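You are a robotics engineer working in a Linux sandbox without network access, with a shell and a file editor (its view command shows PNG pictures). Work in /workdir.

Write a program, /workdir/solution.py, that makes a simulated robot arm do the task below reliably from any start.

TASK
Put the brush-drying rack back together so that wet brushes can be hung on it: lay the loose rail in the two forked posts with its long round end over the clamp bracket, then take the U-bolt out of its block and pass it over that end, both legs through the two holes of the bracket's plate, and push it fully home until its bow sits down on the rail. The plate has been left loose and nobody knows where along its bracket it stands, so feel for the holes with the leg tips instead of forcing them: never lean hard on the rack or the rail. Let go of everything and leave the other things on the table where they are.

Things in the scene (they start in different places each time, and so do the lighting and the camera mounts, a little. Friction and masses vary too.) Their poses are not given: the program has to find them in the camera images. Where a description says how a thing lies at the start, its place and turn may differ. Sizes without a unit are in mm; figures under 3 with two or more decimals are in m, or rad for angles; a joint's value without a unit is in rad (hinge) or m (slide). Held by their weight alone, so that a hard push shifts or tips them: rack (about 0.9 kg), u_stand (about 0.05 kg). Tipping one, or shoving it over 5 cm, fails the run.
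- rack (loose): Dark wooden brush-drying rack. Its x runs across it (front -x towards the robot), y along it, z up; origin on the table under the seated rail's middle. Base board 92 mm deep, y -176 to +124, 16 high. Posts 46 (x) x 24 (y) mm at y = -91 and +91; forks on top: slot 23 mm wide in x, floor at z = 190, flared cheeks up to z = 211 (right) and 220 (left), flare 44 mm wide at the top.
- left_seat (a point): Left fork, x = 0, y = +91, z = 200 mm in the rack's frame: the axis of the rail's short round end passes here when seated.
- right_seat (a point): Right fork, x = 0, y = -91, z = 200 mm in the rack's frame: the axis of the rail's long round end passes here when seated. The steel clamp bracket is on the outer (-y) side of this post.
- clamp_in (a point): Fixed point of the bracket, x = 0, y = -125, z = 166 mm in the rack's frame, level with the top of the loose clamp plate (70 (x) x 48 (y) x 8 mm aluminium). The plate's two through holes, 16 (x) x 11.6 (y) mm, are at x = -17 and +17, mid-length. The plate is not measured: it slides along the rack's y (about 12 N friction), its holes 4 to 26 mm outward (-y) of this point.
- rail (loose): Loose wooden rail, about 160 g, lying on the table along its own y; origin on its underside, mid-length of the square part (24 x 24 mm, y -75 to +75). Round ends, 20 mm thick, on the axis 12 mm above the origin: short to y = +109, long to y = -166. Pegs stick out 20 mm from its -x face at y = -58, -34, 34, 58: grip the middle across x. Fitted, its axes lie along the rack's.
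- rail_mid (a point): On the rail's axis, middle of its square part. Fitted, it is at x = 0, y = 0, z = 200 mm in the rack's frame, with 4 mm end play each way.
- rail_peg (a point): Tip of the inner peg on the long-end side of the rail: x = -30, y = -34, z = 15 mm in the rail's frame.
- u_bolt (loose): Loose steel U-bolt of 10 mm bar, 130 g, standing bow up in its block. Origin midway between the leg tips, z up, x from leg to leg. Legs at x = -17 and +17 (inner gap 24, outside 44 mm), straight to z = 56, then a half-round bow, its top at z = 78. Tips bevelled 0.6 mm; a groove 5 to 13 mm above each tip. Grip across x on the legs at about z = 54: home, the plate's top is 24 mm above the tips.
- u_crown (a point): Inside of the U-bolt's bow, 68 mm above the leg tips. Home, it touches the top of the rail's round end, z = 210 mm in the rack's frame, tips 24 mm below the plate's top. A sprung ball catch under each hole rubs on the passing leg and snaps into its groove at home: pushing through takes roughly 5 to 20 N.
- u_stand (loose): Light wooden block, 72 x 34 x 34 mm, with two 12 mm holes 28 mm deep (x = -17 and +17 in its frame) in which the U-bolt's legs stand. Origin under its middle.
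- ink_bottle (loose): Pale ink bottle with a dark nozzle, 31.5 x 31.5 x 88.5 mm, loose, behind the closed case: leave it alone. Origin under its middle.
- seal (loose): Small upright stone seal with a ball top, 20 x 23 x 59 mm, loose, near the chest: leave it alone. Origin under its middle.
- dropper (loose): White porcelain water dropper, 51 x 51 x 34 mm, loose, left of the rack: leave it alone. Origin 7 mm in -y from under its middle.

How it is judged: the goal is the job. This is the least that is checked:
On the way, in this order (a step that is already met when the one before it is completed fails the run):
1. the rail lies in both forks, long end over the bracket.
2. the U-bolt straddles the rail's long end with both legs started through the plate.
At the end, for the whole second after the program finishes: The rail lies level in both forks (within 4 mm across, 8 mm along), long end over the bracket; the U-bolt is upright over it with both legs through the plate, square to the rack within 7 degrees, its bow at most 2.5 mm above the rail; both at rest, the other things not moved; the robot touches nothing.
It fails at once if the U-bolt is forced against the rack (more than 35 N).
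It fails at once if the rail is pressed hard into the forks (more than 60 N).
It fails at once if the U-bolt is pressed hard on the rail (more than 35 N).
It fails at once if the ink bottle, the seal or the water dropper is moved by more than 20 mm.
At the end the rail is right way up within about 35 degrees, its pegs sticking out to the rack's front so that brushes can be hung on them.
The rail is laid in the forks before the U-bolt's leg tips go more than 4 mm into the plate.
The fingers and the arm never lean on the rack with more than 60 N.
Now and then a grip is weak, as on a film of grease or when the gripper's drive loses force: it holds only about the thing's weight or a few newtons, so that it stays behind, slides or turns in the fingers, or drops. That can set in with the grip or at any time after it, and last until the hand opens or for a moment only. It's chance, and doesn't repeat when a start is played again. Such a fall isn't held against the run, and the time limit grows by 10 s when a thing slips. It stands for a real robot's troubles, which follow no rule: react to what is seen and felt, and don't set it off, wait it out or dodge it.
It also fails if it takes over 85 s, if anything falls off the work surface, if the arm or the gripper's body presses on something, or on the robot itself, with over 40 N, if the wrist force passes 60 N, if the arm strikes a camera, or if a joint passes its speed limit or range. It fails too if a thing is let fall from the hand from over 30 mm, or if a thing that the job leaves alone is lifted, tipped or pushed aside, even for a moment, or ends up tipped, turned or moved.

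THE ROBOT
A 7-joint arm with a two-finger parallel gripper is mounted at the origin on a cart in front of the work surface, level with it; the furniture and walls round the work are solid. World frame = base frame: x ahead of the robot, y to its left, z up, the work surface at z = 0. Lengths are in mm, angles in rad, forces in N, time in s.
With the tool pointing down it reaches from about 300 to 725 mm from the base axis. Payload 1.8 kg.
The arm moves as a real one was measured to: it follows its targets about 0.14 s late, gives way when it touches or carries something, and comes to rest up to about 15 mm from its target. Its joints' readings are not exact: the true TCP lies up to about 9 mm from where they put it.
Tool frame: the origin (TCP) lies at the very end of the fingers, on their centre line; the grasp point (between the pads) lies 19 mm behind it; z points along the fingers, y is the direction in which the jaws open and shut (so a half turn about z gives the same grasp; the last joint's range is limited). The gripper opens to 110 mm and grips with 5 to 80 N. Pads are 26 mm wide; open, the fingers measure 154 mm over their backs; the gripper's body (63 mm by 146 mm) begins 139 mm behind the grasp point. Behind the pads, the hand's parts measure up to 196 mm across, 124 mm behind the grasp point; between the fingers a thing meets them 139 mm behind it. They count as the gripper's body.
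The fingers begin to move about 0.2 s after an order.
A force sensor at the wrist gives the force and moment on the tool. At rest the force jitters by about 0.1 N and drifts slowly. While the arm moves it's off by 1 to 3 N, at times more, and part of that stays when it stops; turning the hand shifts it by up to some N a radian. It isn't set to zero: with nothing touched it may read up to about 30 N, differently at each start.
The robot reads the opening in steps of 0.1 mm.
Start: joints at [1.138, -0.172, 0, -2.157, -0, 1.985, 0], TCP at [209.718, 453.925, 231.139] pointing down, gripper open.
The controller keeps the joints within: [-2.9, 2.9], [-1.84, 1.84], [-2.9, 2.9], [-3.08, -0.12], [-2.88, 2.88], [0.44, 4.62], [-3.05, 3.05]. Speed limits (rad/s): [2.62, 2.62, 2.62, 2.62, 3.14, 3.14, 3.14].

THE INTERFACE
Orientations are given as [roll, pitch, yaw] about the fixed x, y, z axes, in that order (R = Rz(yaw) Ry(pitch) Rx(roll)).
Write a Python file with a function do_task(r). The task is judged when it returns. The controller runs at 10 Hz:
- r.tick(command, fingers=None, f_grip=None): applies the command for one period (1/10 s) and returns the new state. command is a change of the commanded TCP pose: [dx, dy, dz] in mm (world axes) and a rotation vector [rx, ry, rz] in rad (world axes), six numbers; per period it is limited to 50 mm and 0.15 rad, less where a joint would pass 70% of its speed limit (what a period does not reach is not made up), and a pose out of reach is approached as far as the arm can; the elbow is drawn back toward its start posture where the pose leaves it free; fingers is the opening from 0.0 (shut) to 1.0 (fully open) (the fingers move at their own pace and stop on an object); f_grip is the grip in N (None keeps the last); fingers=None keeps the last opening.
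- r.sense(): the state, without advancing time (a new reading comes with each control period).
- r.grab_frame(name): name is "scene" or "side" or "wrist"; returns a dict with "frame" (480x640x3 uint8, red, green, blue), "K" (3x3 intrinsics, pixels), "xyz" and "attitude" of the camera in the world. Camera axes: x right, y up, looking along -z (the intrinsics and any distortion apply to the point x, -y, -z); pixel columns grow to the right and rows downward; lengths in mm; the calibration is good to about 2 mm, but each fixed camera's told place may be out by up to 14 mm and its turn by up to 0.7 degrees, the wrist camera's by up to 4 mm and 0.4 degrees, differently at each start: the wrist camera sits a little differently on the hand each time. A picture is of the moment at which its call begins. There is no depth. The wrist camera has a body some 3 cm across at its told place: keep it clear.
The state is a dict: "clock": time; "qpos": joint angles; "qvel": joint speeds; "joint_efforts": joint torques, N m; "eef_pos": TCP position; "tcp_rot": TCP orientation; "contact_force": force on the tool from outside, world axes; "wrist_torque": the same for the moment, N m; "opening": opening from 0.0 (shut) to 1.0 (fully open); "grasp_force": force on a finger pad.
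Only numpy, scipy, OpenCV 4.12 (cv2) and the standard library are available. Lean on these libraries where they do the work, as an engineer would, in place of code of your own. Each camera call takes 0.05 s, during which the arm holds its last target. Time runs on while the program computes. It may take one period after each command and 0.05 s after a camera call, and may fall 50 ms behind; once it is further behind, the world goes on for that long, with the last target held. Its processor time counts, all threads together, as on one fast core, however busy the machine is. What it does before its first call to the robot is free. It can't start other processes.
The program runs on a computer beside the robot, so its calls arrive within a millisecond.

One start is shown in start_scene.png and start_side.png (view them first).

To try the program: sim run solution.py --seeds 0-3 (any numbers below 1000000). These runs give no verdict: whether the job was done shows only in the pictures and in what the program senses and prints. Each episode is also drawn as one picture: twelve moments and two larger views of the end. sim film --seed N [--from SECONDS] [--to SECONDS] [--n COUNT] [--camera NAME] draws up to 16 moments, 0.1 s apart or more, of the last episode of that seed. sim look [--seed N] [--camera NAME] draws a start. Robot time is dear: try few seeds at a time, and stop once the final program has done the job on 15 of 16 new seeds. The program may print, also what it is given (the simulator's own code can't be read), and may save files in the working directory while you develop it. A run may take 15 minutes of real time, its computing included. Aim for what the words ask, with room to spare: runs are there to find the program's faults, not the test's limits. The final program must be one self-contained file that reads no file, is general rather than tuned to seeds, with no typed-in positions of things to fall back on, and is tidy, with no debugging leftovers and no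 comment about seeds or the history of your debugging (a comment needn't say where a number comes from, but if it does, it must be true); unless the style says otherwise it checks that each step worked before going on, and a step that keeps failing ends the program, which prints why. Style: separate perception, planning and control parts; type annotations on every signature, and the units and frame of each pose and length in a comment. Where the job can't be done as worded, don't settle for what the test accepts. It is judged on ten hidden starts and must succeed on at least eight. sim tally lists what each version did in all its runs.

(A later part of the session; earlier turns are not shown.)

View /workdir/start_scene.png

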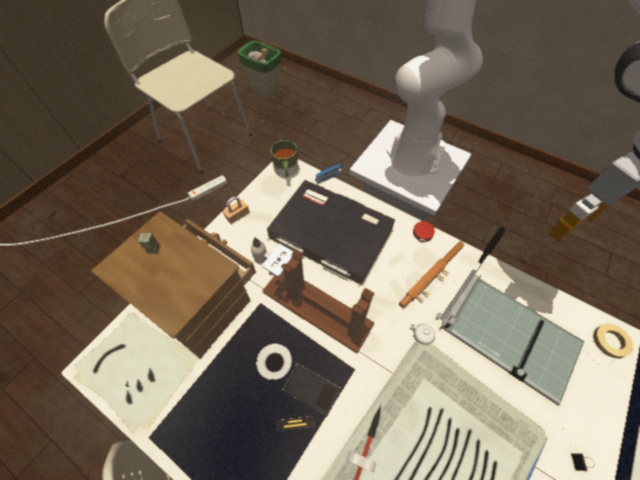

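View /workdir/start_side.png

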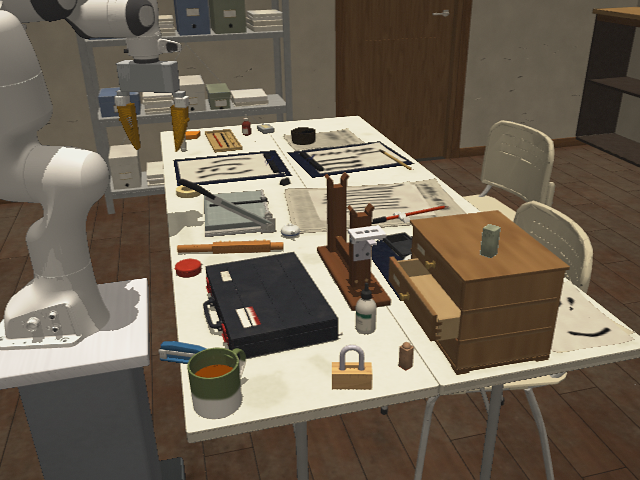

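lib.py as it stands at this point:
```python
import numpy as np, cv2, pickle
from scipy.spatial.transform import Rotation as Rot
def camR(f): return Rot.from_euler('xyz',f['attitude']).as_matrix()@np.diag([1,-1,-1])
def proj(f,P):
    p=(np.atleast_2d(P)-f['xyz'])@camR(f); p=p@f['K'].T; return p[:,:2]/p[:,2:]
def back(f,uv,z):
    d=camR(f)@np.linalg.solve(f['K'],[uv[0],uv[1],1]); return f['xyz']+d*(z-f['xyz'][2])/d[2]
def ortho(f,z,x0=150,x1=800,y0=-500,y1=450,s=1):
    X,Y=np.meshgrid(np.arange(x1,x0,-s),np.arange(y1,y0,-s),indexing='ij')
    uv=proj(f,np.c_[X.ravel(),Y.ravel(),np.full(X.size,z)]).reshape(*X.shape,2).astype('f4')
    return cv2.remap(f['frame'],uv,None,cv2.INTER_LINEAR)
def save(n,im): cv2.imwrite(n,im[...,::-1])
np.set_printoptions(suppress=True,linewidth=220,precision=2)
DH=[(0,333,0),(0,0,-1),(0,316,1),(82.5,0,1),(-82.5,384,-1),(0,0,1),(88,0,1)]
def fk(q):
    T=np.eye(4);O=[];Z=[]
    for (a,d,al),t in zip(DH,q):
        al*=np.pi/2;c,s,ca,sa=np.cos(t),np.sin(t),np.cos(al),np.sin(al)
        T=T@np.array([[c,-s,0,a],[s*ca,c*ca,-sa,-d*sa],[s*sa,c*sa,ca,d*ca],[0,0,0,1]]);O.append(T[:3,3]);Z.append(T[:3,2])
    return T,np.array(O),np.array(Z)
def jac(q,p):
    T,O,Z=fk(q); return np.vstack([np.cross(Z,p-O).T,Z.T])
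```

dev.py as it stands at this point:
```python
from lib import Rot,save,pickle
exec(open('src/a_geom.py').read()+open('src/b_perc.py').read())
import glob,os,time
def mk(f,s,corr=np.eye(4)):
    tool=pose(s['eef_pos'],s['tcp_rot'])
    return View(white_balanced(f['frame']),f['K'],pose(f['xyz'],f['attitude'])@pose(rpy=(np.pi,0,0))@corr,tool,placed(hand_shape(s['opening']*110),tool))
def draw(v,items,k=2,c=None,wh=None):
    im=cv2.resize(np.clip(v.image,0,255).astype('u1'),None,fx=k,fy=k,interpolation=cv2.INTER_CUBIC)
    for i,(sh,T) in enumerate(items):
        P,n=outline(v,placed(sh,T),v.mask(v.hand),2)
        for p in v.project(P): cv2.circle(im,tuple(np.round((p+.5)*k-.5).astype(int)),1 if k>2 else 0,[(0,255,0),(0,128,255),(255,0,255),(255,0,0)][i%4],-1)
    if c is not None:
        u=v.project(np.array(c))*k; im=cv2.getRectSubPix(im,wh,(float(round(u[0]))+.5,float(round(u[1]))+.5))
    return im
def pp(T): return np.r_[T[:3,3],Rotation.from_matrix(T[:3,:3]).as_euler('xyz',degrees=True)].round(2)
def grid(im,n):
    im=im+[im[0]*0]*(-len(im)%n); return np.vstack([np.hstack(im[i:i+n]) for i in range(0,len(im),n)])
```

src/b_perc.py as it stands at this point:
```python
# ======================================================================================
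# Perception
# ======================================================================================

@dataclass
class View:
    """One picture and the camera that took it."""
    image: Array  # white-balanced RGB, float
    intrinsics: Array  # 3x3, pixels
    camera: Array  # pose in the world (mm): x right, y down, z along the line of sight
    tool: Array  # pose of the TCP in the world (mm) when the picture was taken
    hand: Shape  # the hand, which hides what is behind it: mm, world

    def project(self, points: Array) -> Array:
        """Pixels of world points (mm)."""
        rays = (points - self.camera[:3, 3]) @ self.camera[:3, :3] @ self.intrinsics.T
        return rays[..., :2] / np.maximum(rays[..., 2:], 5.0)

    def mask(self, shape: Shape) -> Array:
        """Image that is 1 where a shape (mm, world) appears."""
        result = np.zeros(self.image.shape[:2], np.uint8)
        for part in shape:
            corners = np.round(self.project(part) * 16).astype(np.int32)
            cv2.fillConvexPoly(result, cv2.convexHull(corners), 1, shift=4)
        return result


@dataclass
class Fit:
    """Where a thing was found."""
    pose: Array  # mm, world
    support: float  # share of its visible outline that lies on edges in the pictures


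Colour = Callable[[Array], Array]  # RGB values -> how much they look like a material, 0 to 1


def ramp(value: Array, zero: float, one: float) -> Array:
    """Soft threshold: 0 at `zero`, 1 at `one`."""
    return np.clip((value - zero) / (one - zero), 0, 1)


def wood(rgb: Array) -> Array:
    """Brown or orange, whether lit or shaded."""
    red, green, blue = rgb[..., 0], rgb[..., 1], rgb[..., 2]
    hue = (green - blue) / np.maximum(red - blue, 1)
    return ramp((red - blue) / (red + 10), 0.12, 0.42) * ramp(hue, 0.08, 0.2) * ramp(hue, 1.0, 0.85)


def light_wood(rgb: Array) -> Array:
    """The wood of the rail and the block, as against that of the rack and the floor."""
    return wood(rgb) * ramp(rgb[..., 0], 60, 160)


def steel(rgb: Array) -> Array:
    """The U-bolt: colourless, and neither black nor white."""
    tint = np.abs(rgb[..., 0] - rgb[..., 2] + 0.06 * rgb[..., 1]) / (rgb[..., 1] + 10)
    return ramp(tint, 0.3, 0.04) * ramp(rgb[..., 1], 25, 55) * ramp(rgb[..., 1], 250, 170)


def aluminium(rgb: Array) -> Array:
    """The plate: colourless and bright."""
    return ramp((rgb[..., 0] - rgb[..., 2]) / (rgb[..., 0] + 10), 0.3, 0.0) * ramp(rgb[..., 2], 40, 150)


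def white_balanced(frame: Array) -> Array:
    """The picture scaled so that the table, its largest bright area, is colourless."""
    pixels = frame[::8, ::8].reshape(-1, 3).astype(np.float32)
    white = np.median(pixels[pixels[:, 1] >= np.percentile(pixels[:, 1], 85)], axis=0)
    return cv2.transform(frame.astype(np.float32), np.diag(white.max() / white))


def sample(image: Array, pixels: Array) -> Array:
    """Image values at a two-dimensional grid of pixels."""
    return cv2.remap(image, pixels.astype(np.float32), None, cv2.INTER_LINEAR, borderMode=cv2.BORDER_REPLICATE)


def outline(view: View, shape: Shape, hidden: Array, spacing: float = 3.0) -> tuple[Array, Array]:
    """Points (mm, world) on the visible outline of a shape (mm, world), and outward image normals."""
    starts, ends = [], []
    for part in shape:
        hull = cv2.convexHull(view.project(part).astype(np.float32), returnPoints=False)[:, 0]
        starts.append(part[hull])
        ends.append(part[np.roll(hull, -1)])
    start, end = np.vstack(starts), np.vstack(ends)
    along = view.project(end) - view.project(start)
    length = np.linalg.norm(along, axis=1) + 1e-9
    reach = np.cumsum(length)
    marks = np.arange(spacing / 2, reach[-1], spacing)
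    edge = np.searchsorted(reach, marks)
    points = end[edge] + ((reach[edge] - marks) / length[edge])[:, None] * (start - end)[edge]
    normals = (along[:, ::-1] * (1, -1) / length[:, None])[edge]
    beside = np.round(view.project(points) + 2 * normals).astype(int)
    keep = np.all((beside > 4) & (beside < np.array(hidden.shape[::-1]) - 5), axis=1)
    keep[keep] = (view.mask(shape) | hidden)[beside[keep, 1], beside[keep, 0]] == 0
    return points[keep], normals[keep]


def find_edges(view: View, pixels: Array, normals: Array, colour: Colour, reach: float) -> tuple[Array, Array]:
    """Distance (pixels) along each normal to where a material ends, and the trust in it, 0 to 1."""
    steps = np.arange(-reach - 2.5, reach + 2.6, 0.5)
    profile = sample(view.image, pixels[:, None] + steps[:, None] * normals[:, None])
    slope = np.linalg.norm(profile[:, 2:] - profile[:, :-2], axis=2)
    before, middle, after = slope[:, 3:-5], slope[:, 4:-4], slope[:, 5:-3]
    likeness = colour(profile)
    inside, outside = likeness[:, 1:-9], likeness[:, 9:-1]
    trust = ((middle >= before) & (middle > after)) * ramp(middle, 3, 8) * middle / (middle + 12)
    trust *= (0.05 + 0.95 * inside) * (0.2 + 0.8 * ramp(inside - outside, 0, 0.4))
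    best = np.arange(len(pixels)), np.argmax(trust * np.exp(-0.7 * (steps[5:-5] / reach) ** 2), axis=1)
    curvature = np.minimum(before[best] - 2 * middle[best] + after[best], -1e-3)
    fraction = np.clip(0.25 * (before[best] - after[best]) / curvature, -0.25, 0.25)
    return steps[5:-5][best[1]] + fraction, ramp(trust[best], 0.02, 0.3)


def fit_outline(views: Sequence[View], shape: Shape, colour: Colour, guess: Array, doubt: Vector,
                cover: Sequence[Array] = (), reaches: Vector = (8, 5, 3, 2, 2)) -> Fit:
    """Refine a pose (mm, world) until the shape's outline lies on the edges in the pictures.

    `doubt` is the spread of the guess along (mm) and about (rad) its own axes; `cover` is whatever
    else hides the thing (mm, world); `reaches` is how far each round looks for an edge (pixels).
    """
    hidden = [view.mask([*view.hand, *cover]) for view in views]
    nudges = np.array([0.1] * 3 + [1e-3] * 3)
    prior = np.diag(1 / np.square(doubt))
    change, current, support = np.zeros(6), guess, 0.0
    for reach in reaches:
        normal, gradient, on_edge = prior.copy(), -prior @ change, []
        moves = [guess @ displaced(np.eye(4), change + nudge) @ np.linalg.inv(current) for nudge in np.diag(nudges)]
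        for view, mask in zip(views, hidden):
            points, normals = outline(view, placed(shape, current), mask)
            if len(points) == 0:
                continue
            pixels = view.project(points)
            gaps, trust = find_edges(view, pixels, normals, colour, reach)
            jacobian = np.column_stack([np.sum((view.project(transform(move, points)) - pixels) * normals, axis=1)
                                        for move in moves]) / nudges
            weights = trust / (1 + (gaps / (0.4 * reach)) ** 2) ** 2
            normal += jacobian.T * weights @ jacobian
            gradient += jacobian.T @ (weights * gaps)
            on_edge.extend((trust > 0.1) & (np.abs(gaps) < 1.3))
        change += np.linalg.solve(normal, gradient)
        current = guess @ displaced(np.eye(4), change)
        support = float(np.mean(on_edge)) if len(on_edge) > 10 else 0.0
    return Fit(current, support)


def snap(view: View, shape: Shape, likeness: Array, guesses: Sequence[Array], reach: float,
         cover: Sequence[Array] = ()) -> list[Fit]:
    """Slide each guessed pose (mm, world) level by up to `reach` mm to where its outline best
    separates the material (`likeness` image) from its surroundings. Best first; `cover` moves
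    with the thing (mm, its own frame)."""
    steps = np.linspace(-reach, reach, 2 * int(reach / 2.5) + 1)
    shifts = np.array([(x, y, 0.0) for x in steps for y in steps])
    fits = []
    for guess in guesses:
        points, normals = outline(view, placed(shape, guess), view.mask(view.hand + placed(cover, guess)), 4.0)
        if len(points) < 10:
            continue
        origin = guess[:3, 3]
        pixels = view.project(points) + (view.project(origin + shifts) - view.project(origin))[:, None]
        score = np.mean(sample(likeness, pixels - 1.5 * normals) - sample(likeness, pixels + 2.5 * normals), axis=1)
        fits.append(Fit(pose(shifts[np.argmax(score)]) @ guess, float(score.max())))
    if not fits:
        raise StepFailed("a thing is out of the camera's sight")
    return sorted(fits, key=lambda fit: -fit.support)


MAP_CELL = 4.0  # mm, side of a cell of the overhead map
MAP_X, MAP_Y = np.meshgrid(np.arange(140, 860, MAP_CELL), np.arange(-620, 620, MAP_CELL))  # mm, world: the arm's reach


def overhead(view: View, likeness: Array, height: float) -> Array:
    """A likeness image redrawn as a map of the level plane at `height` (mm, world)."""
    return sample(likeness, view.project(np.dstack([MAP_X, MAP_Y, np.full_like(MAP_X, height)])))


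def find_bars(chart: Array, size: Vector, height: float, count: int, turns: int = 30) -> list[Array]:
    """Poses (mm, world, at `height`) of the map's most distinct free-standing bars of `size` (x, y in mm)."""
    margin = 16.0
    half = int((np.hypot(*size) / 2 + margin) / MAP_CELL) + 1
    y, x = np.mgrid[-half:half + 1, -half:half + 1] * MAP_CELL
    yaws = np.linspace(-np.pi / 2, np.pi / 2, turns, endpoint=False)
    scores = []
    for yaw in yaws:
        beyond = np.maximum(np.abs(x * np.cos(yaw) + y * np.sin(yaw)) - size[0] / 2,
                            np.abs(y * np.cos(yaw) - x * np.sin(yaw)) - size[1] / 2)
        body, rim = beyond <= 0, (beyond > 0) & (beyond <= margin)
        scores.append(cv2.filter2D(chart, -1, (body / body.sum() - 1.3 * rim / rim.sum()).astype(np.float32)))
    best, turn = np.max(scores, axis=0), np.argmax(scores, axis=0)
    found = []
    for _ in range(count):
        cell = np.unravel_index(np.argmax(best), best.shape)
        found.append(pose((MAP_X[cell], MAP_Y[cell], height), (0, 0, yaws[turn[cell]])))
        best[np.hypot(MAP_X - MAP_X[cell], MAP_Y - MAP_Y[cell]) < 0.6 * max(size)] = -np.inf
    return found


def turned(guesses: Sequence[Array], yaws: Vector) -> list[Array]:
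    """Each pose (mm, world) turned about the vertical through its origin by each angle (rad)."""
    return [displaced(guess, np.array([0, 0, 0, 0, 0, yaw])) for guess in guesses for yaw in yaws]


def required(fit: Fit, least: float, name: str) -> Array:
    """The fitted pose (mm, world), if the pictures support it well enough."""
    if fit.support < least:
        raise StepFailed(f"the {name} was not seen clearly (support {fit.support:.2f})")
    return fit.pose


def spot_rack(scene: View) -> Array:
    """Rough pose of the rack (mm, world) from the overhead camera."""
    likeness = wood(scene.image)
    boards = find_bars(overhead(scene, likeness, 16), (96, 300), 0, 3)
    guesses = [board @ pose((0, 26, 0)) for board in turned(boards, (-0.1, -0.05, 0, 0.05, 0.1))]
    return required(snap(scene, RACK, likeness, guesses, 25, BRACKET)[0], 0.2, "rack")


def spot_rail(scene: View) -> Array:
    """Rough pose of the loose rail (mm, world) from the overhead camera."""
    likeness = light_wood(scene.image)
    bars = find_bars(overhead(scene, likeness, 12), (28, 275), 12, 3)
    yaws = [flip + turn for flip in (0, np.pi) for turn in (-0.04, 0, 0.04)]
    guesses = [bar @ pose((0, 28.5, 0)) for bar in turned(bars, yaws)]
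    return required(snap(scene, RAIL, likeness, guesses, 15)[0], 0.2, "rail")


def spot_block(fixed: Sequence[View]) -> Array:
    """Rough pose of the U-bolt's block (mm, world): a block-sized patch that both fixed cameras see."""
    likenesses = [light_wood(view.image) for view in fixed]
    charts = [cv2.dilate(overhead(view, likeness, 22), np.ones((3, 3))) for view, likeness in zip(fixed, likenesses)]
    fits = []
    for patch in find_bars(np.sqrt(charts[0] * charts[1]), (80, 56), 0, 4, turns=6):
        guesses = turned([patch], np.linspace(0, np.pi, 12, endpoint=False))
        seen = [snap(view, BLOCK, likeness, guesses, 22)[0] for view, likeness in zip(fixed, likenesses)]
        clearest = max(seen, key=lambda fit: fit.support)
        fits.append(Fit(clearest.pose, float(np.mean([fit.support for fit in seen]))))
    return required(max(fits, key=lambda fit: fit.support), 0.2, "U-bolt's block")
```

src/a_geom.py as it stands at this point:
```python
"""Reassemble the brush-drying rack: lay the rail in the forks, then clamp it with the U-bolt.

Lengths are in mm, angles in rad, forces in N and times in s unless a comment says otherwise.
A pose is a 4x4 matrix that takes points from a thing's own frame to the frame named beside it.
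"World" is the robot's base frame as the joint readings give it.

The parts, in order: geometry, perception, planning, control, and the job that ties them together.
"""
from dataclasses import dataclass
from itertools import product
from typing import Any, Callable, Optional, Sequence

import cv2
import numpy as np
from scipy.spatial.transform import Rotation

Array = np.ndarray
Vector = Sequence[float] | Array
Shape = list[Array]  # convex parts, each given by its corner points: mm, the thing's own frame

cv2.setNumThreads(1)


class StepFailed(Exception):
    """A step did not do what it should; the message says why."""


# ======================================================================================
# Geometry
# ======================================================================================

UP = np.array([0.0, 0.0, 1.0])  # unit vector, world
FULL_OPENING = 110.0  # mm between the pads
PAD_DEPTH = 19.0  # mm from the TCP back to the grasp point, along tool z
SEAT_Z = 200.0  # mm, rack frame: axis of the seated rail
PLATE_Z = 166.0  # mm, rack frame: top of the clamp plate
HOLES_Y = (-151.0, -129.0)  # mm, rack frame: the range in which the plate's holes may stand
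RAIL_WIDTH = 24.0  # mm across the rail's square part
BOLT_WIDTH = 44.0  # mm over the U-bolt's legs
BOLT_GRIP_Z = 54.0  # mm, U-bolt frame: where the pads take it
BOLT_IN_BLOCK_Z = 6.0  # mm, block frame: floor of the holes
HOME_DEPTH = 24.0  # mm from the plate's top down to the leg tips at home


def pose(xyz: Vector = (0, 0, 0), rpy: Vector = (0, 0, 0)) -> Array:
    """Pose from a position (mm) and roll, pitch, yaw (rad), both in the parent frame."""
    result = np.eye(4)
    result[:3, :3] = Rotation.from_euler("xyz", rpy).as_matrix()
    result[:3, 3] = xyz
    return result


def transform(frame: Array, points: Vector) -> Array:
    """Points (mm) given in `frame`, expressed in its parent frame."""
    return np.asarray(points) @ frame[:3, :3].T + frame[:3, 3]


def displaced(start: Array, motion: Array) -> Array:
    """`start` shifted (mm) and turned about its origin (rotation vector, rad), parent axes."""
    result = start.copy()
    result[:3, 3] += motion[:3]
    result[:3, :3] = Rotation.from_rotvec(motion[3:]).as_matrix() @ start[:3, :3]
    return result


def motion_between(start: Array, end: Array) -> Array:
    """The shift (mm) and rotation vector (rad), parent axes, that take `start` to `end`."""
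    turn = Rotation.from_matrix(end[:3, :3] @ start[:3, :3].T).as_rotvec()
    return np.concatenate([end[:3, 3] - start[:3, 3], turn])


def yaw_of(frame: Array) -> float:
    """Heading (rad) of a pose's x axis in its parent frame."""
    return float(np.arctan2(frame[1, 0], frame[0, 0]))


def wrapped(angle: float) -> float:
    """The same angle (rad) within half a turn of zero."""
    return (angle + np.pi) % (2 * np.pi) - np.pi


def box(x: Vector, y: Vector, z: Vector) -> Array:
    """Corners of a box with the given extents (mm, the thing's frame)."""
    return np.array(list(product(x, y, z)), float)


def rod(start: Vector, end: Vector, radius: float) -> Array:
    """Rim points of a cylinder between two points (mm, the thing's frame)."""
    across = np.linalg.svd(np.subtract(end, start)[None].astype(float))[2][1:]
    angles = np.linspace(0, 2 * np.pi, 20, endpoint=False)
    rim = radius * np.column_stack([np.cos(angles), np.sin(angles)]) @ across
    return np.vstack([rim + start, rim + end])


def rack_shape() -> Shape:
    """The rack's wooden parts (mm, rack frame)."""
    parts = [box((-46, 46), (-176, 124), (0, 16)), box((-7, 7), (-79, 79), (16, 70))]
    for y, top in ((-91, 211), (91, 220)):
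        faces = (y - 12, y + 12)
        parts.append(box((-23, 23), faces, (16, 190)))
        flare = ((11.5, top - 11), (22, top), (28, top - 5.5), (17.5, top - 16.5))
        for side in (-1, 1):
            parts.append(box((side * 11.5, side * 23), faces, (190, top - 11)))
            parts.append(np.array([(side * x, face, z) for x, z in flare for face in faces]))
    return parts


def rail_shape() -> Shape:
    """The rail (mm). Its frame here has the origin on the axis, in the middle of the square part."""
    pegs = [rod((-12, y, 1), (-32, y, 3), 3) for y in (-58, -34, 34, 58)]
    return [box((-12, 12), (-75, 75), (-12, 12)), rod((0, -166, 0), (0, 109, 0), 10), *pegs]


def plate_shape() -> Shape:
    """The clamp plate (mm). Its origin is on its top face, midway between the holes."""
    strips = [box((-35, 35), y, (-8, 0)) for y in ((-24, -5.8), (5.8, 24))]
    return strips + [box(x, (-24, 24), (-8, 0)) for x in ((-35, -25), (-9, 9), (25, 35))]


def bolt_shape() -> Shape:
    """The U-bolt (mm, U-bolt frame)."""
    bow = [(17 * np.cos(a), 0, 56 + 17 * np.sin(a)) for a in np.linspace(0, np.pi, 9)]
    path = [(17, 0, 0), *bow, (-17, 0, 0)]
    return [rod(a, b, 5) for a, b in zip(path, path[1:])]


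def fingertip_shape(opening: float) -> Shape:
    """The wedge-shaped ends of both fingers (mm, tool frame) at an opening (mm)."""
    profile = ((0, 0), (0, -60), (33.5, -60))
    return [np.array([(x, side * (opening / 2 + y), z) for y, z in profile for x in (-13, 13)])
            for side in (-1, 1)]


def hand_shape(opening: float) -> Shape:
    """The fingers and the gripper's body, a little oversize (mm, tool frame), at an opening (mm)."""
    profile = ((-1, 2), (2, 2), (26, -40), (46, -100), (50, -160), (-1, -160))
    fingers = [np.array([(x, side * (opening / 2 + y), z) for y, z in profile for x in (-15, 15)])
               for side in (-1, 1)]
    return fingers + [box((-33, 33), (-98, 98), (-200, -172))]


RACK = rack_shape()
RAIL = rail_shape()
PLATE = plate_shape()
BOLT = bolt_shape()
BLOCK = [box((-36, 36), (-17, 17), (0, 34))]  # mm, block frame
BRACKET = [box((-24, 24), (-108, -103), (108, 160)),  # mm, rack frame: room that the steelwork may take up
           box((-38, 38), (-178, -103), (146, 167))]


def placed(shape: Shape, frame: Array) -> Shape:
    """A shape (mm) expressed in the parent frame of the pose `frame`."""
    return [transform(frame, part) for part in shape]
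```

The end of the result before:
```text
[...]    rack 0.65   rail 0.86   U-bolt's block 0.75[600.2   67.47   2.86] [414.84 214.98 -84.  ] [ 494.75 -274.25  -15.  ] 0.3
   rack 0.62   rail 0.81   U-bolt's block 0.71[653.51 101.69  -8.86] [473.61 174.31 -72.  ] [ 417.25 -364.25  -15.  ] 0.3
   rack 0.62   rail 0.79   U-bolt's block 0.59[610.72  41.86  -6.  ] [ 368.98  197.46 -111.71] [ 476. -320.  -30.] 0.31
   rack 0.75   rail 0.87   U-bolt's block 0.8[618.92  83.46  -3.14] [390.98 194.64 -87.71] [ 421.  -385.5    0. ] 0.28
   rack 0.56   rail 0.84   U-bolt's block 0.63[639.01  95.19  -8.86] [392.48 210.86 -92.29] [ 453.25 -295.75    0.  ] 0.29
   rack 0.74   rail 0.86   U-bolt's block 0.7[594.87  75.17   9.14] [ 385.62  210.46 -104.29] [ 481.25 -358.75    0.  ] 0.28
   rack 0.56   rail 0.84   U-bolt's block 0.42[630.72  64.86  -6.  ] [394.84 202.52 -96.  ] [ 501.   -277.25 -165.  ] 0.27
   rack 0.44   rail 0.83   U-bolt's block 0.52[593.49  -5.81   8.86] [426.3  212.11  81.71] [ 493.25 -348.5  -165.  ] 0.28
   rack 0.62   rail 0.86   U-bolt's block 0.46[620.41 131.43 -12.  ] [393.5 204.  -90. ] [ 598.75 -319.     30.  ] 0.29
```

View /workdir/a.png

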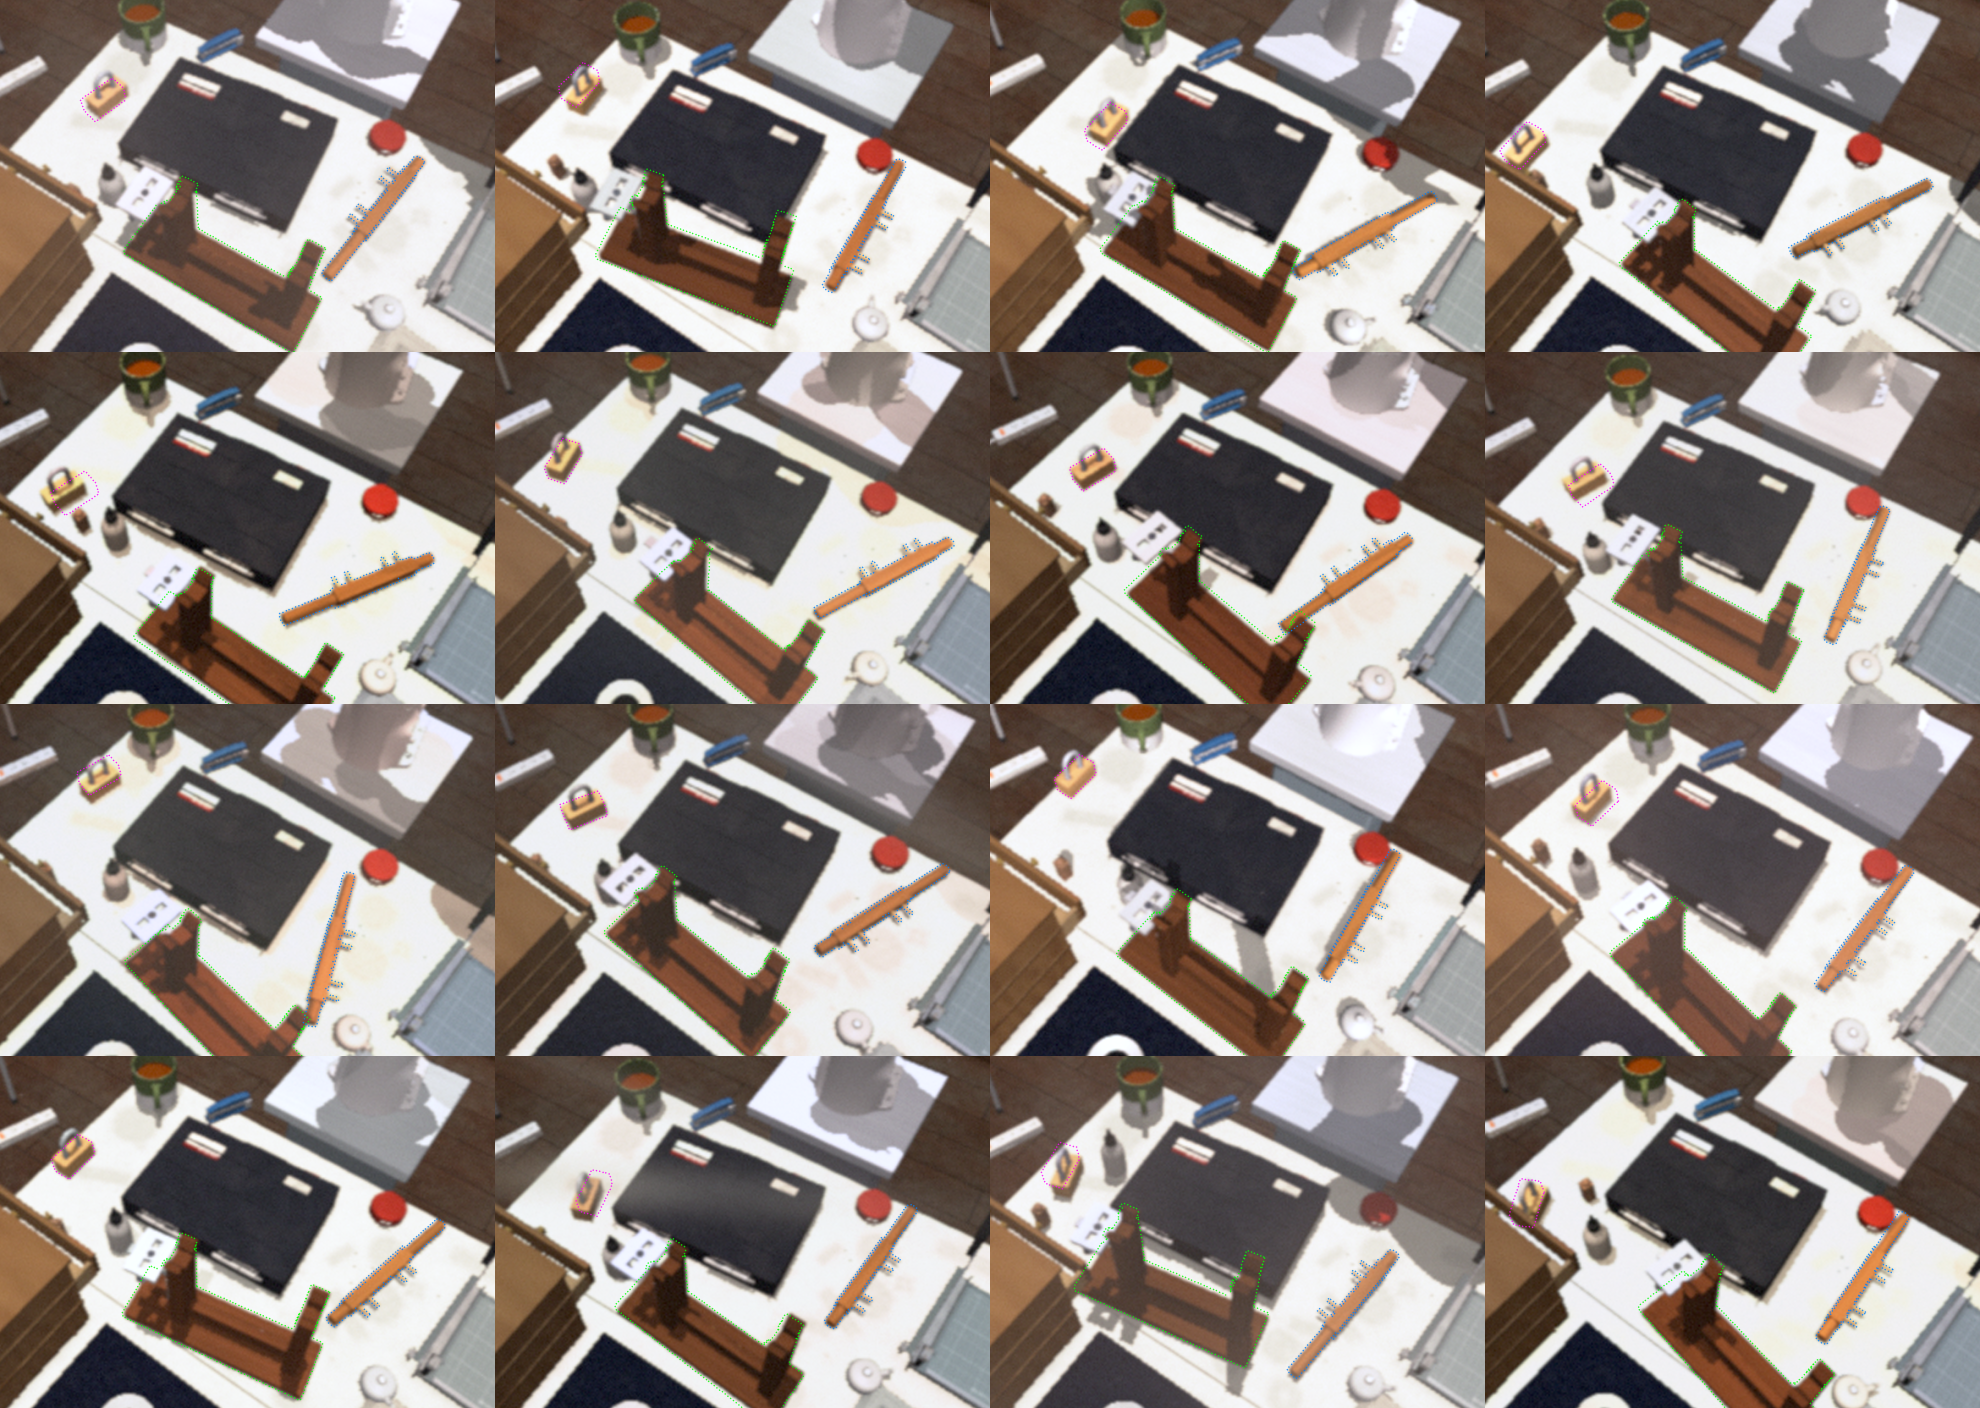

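```bash
cd /workdir; cat > t2.py <<'E'
from dev import *
log,fr=pickle.load(open('d/p1.pkl','rb'))
v0=mk(fr['start']['wrist'],fr['start']['s']);M=np.linalg.inv(v0.tool)@v0.camera
ims=[]
cov=[box((-60,15),(-150,150),(-100,-45))]
def cov_(o): return [np.array([(x,s*(o/2+y),z) for y,z in ((-1,-38),(24,-38),(50,-120),(-1,-120)) for x in (-15,15)]) for s in (-1,1)]
VS=[]
for k in fr:
    o=fr[k]['s']['opening']*110
    v=View(white_balanced(fr[k]['wrist']['frame']),v0.intrinsics,M,np.eye(4),cov_(o))
    f=fit_outline([v],fingertip_shape(o),wood,np.eye(4),[3,3,3,.002,.002,.004],reaches=(12,8,5,3,2,2));print(k,pp(f.pose),f.support)
    if o>100:VS.append(v)
F=fit_outline(VS,fingertip_shape(110),wood,np.eye(4),[3,3,3,.001,.001,.004],reaches=(12,8,5,3,2,2)).pose;print(pp(F))
ims.append(draw(VS[2],[(fingertip_shape(110),F)],3,[0,0,0],(960,480)))
corr=np.linalg.inv(M)@np.linalg.inv(F)@M
V={k:mk(fr[k]['wrist'],fr[k]['s'],corr) for k in fr}
D=[15,15,6,.008,.008,.1]
for ks in (['rail250'],['rail120'],['rail50'],['rail120','rail50']):
    t=time.process_time();g=snap(V[ks[0]],RAIL,wood(V[ks[0]].image),turned([pose((358,210,12),(0,0,1.4))],(-.04,0,.04)),30)[0]
    f=fit_outline([V[k] for k in ks],RAIL,wood,g.pose,D);print(ks,pp(f.pose),f.support,time.process_time()-t)
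ims.append(draw(V['rail50'],[(RAIL,f.pose)],4,transform(f.pose,[0,-50,0]),(960,480)))
im2=[]
for ks in (['rack330'],['rack240'],['plate260'],['plate205'],['rack330','rack240','plate260']):
    t=time.process_time();g=snap(V[ks[0]],RACK,wood(V[ks[0]].image),turned([pose((604,66,0))],(-.04,0,.04)),30,BRACKET)[0]
    f=fit_outline([V[k] for k in ks],RACK,wood,g.pose,D,placed(BRACKET,g.pose));print(ks,pp(f.pose@pose((0,0,200))),f.support,time.process_time()-t)
    v=V[ks[-1]];g=snap(v,PLATE,aluminium(v.image),[f.pose@pose((0,-140,166))],15)[0]
    p=fit_outline([v],PLATE,aluminium,g.pose,[3,3,2,.003,.003,.02],reaches=(5,3,2,2));print('    plate',pp(p.pose),pp(np.linalg.inv(f.pose)@p.pose),p.support)
    if len(ks)==1: im2.append(draw(v,[(RACK,f.pose),(PLATE,p.pose)],3)[:1380,740:1220])
for ks in (['u250'],['u110']):
    v=V[ks[0]];g=snap(v,BLOCK,wood(v.image),turned([pose((428,-313,0))],np.arange(-.5,.5,.1)),30)[0]
    f=fit_outline([v],BLOCK,wood,g.pose,D,placed(BOLT,g.pose@pose((0,0,6))));print(ks,pp(f.pose),f.support)
    b=fit_outline([v],BOLT,steel,f.pose@pose((0,0,6)),[1,1,.5,.03,.03,.03]);print(pp(b.pose),b.support)
    ims.append(draw(v,[(BLOCK,f.pose),(BOLT,b.pose)],6,f.pose[:3,3]+[0,0,30],(960,480)))
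save('a.png',grid(ims,2));save('b.png',grid(im2,4))
E
OPENBLAS_NUM_THREADS=1 python3 t2.py
```

View /workdir/a.png

View /workdir/b.png

```text
start [-3.25  0.86 -2.67  0.07  0.   -0.13] 0.98989898989899
rail250 [-3.15  0.69 -2.67  0.07  0.01 -0.19] 0.98
rail120 [-3.19  0.7  -2.57  0.08  0.   -0.16] 0.9801980198019802
rail50 [-3.13  0.74 -2.65  0.07  0.01 -0.1 ] 0.98
rack330 [-3.1   0.71 -2.93  0.08 -0.   -0.07] 0.9611650485436893
rack240 [-3.16  0.69 -2.98  0.08  0.01 -0.15] 0.9901960784313726
plate260 [-3.13  0.59 -2.38  0.04  0.   -0.14] 0.9411764705882353
plate260n [-3.    0.71 -2.91  0.   -0.   -0.04] 0.9298245614035088
plate205 [-2.95  0.75 -2.76 -0.   -0.01  0.03] 0.9310344827586207
u250 [-3.28  0.74 -1.55  0.01 -0.01  0.  ] 0.9482758620689655
u110 [-3.18  0.8  -1.93 -0.   -0.    0.07] 0.9836065573770492
shut [-3.31  0.73 -0.9   0.   -0.   -0.  ] 1.0
[-3.16  0.67 -2.89  0.1   0.02 -0.18]
['rail250'] [375.63 214.36  14.72   0.09   0.08  80.42] 0.9392712550607287 0.022588940000000002
['rail120'] [375.44 213.23  13.84  -0.4    0.19  80.46] 0.8945686900958466 0.027035200000000037
['rail50'] [375.4  212.73  13.86  -0.67   0.23  80.5 ] 0.9272237196765498 0.03457197000000001
['rail120', 'rail50'] [375.44 212.88  14.23  -0.85   0.19  80.51] 0.9246376811594202 0.030273039999999973
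['rack330'] [622.64  72.62 196.05  -0.26  -0.88   0.64] 0.8874458874458875 0.02095581000000002
    plate [624.24 -75.31 167.79  -0.26  -0.87   0.46] [  -0.47 -147.8   171.07   -0.      0.01   -0.17] 0.8990384615384616
['rack240'] [625.67  69.68 197.25   0.31   0.29   0.62] 0.625 0.028140249999999978
    plate [623.78 -76.8  167.91   0.32   0.29   0.61] [  -3.34 -146.6   171.43    0.01    0.01   -0.02] 0.798941798941799
['plate260'] [621.68  70.2  197.78  -0.38  -1.13   0.57] 0.9716312056737588 0.017379010000000084
    plate [624.13 -74.87 167.59  -0.37  -1.13   0.62] [   0.41 -144.89  168.85    0.01   -0.      0.05] 0.8755364806866953
['plate205'] [628.47  68.7  200.     0.01   0.26   2.27] 0.5280898876404494 0.01653854999999993
    plate [643.36 -74.31 165.91   0.02   0.26   0.57] [   9.38 -143.49  165.98    0.01   -0.01   -1.7 ] 0.43478260869565216
['rack330', 'rack240', 'plate260'] [623.16  71.07 199.22  -0.24  -0.59   0.62] 0.7332317073170732 0.03869376000000002
    plate [624.55 -73.62 163.76  -0.23  -0.59   0.52] [  -0.53 -144.54  163.94    0.01    0.     -0.1 ] 0.7974137931034483
['u250'] [ 441.11 -312.15    2.75   -0.04   -0.03  -10.54] 1.0
[ 441.18 -311.67    8.8     0.07   -0.65  -10.68] 0.8472222222222222
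['u110'] [ 439.77 -312.04    2.52   -0.07   -0.04  -10.62] 0.9620253164556962
[ 440.   -311.96    8.57   -0.21   -0.87  -10.72] 0.6571428571428571
```

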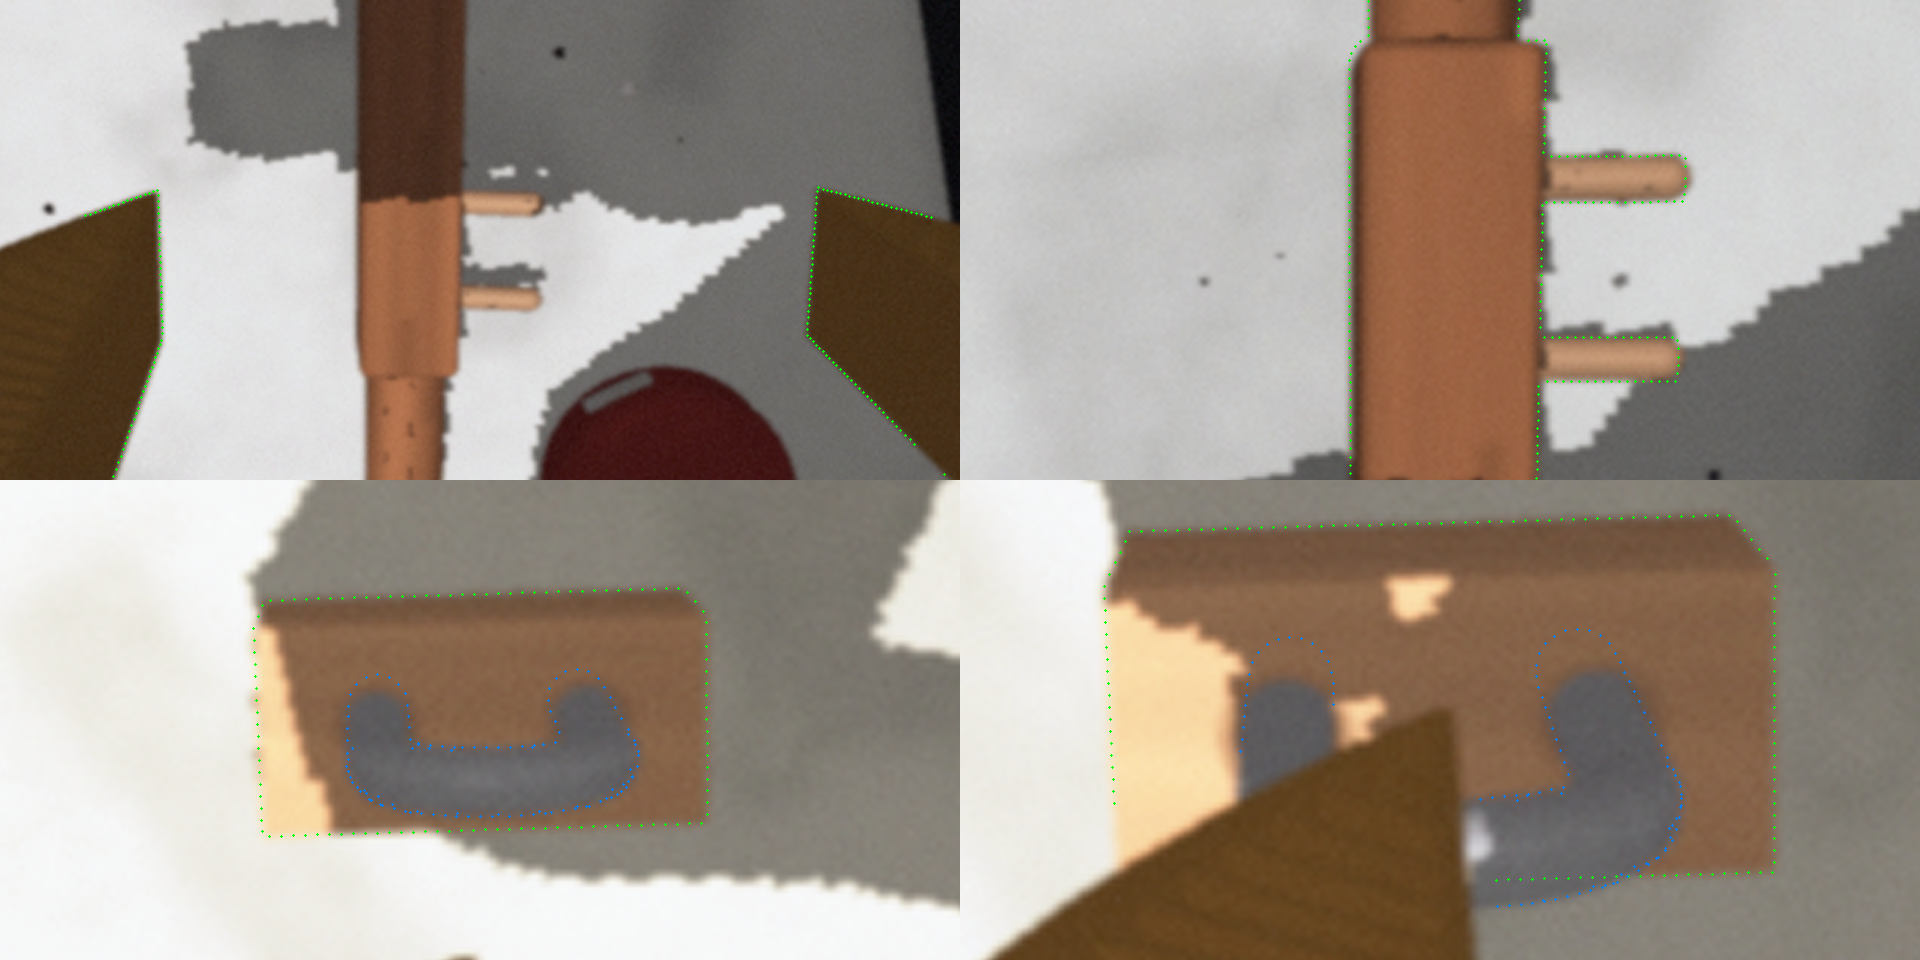

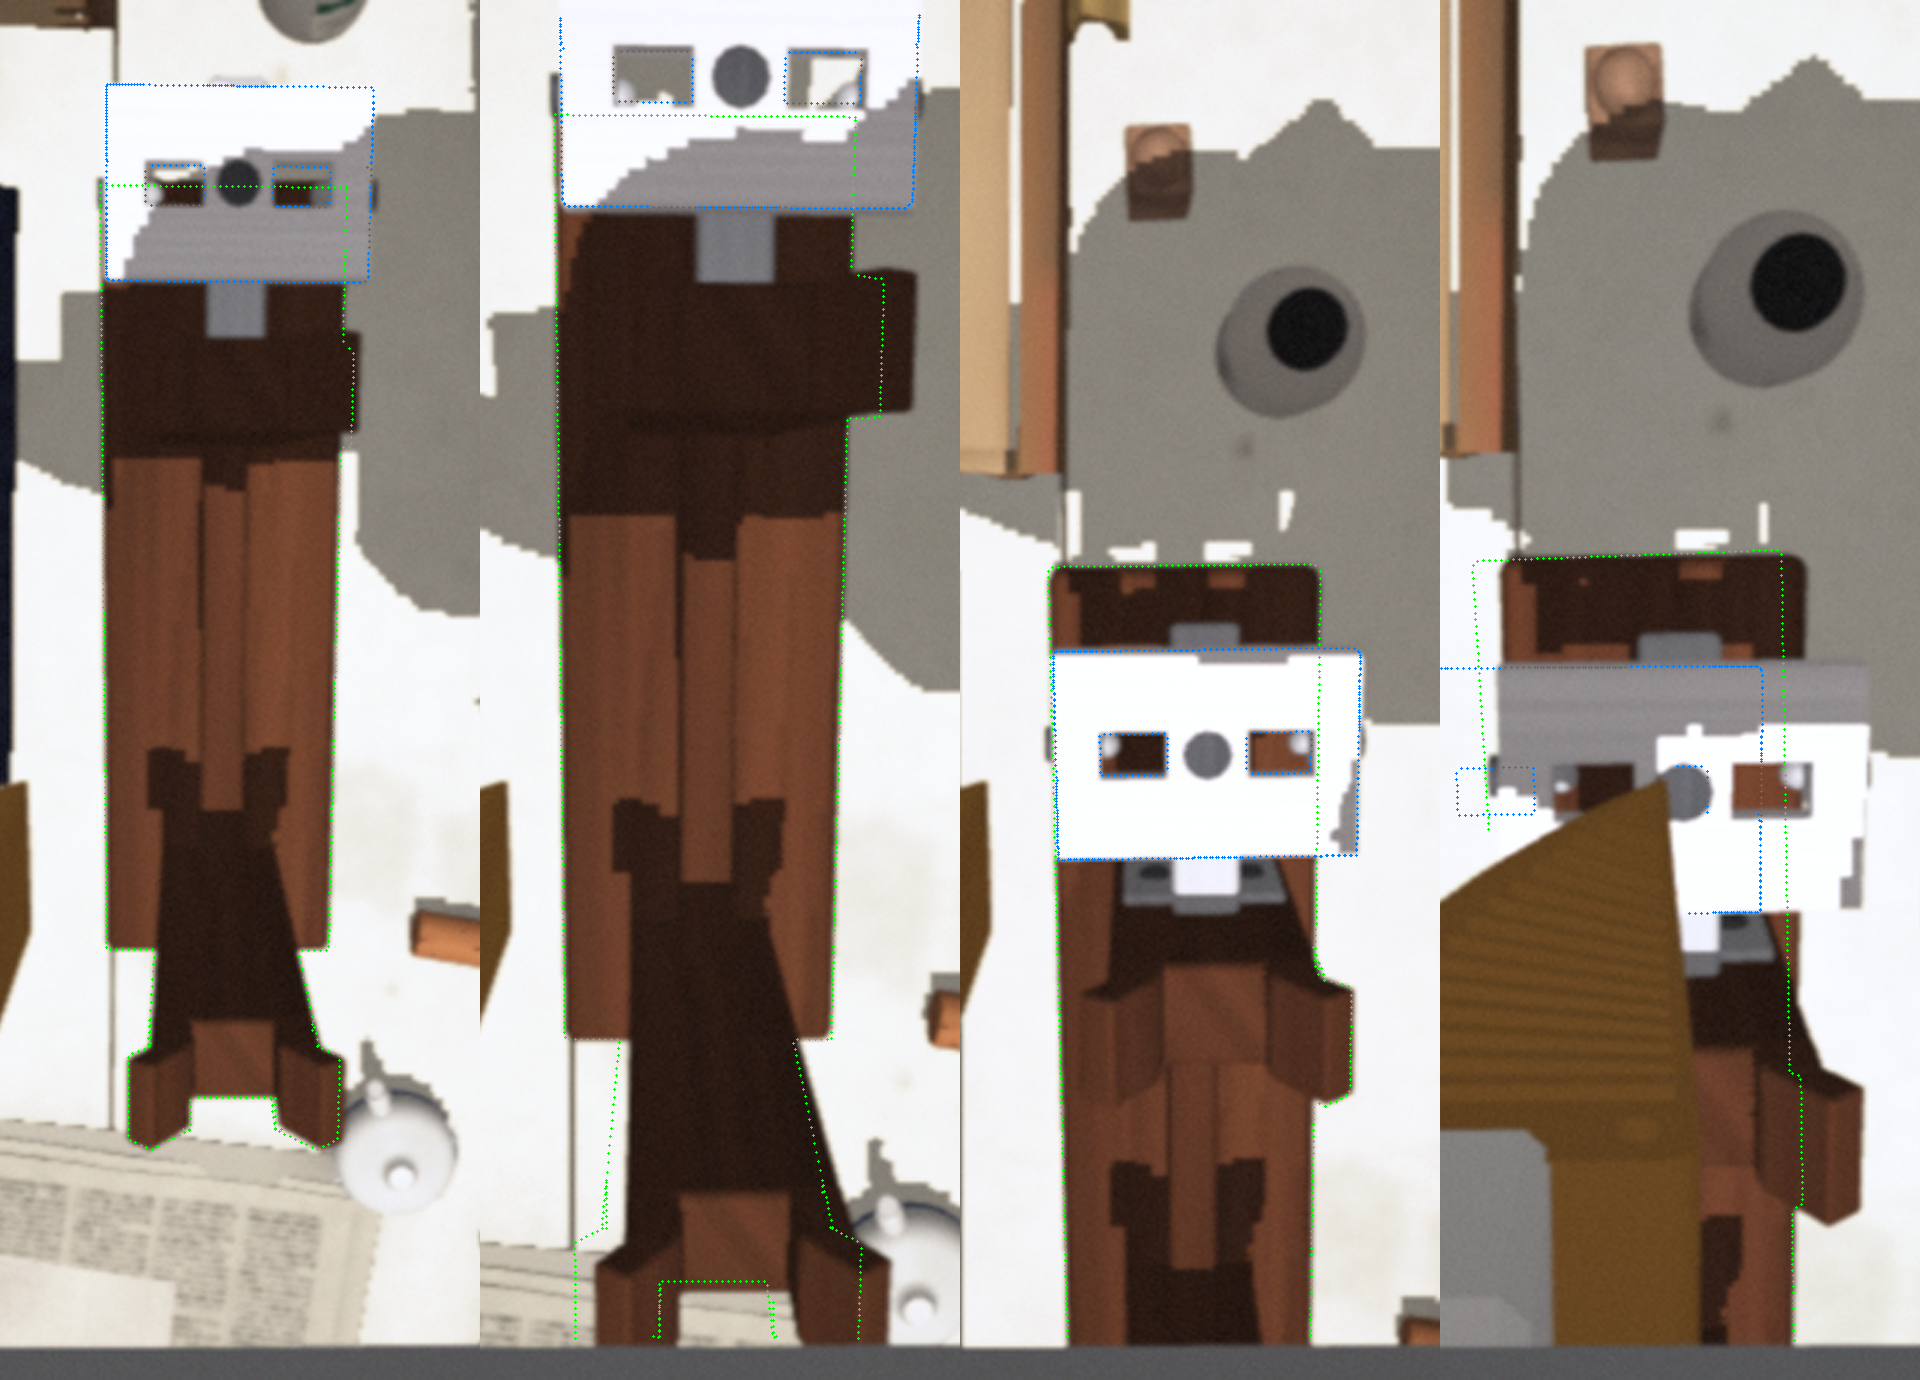

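```bash
cd /workdir; python3 - <<'E'
s=open('src/b_perc.py').read()
s=s.replace("""        origin = guess[:3, 3]
        pixels = view.project(points) + (view.project(origin + shifts) - view.project(origin))[:, None]
""","""        pixels = view.project(points + shifts[:, None])
""")
open('src/b_perc.py','w').write(s)
s=open('src/a_geom.py').read()
s=s.replace("(-8, 0))","(0,))").replace('The clamp plate (mm). Its origin is on its top face, midway','The top face of the clamp plate (mm). Its frame has the origin midway')
open('src/a_geom.py','w').write(s)
s=open('t2.py').read()
s=s.replace("D,placed(BRACKET,g.pose))","D,placed(BRACKET,g.pose),(16,12,8,5,3,2,2))").replace("[3,3,2,.003","[3,3,4,.003")
open('t2.py','w').write(s)
from lib import *
log,fr=pickle.load(open('d/p1.pkl','rb'))
from scipy.ndimage import map_coordinates as mc
def sag(im,a,b):
    a=np.array(a,float);b=np.array(b,float);d=(b-a)/np.linalg.norm(b-a);n=np.array([d[1],-d[0]]);U=np.linspace(0,1,60);o=[]
    for u in U:
        t=np.arange(-7,7.01,.1);p=a+u*(b-a)+t[:,None]*n;v=mc(im[...,2].astype(float),[p[:,1],p[:,0]],order=1);o.append(t[np.argmin(abs(v-(v[0]+v[-1])/2))])
    o=np.array(o);m=np.ones(60,bool)
    for k in (2,1,.5): c=np.polyfit(2*U[m]-1,o[m],2);m=abs(np.polyval(c,2*U-1)-o)<k
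    print(c,m.sum())
sag(fr['u110']['wrist']['frame'],(5,188),(560,66));sag(fr['u110']['wrist']['frame'],(25,450),(630,447));sag(fr['rack330']['wrist']['frame'],(25,450),(630,447))
E
OPENBLAS_NUM_THREADS=1 python3 t2.py | tail -19
```

```text
[ 0.22 -0.51 -2.18] 58
[-0.11  0.34  0.48] 56
[0.31 0.2  0.25] 50
[-3.16  0.67 -2.89  0.1   0.02 -0.18]
['rail250'] [375.63 214.36  14.72   0.09   0.08  80.42] 0.9392712550607287 0.04445736
['rail120'] [375.44 213.23  13.84  -0.4    0.19  80.46] 0.8945686900958466 0.048006859999999985
['rail50'] [375.4  212.73  13.86  -0.67   0.23  80.5 ] 0.9272237196765498 0.046128660000000044
['rail120', 'rail50'] [375.44 212.88  14.23  -0.85   0.19  80.51] 0.9246376811594202 0.049822400000000044
['rack330'] [621.95  72.34 196.72  -0.26  -1.08   0.52] 0.9316239316239316 0.037982169999999926
    plate [624.35 -74.68 169.92  -0.28  -1.08   0.79] [   0.57 -146.91  172.51   -0.01   -0.      0.27] 0.9952153110047847
['rack240'] [621.17  69.72 201.95  -0.15  -1.08   0.44] 0.95578231292517 0.05587724999999999
    plate [623.61 -74.96 170.26  -0.14  -1.08   0.78] [   0.73 -144.61  167.91    0.01   -0.      0.34] 0.9137055837563451
['plate260'] [621.19  70.13 197.66  -0.35  -1.28   0.57] 0.9716312056737588 0.03182744999999998
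    plate [624.07 -75.37 169.05  -0.35  -1.3    0.33] [   0.79 -145.35  170.47   -0.01   -0.01   -0.24] 0.9533898305084746
['plate205'] [620.95  69.58 199.55  -0.25  -1.24   0.45] 0.8645833333333334 0.02439055999999995
    plate [623.65 -76.37 170.52  -0.23  -1.26   0.26] [   0.91 -145.85  170.31    0.02   -0.02   -0.19] 0.883177570093458
['rack330', 'rack240', 'plate260'] [621.69  69.44 201.86  -0.11  -1.04   0.53] 0.9118086696562033 0.07258783000000002
    plate [624.1  -75.43 169.18  -0.13  -1.05   0.41] [   0.48 -144.82  167.03   -0.02   -0.01   -0.12] 0.9617021276595744
['u250'] [ 441.11 -312.15    2.75   -0.04   -0.03  -10.54] 1.0
[ 441.18 -311.67    8.8     0.07   -0.65  -10.68] 0.8472222222222222
['u110'] [ 439.77 -312.04    2.52   -0.07   -0.04  -10.62] 0.9620253164556962
[ 440.   -311.96    8.57   -0.21   -0.87  -10.72] 0.6571428571428571
```

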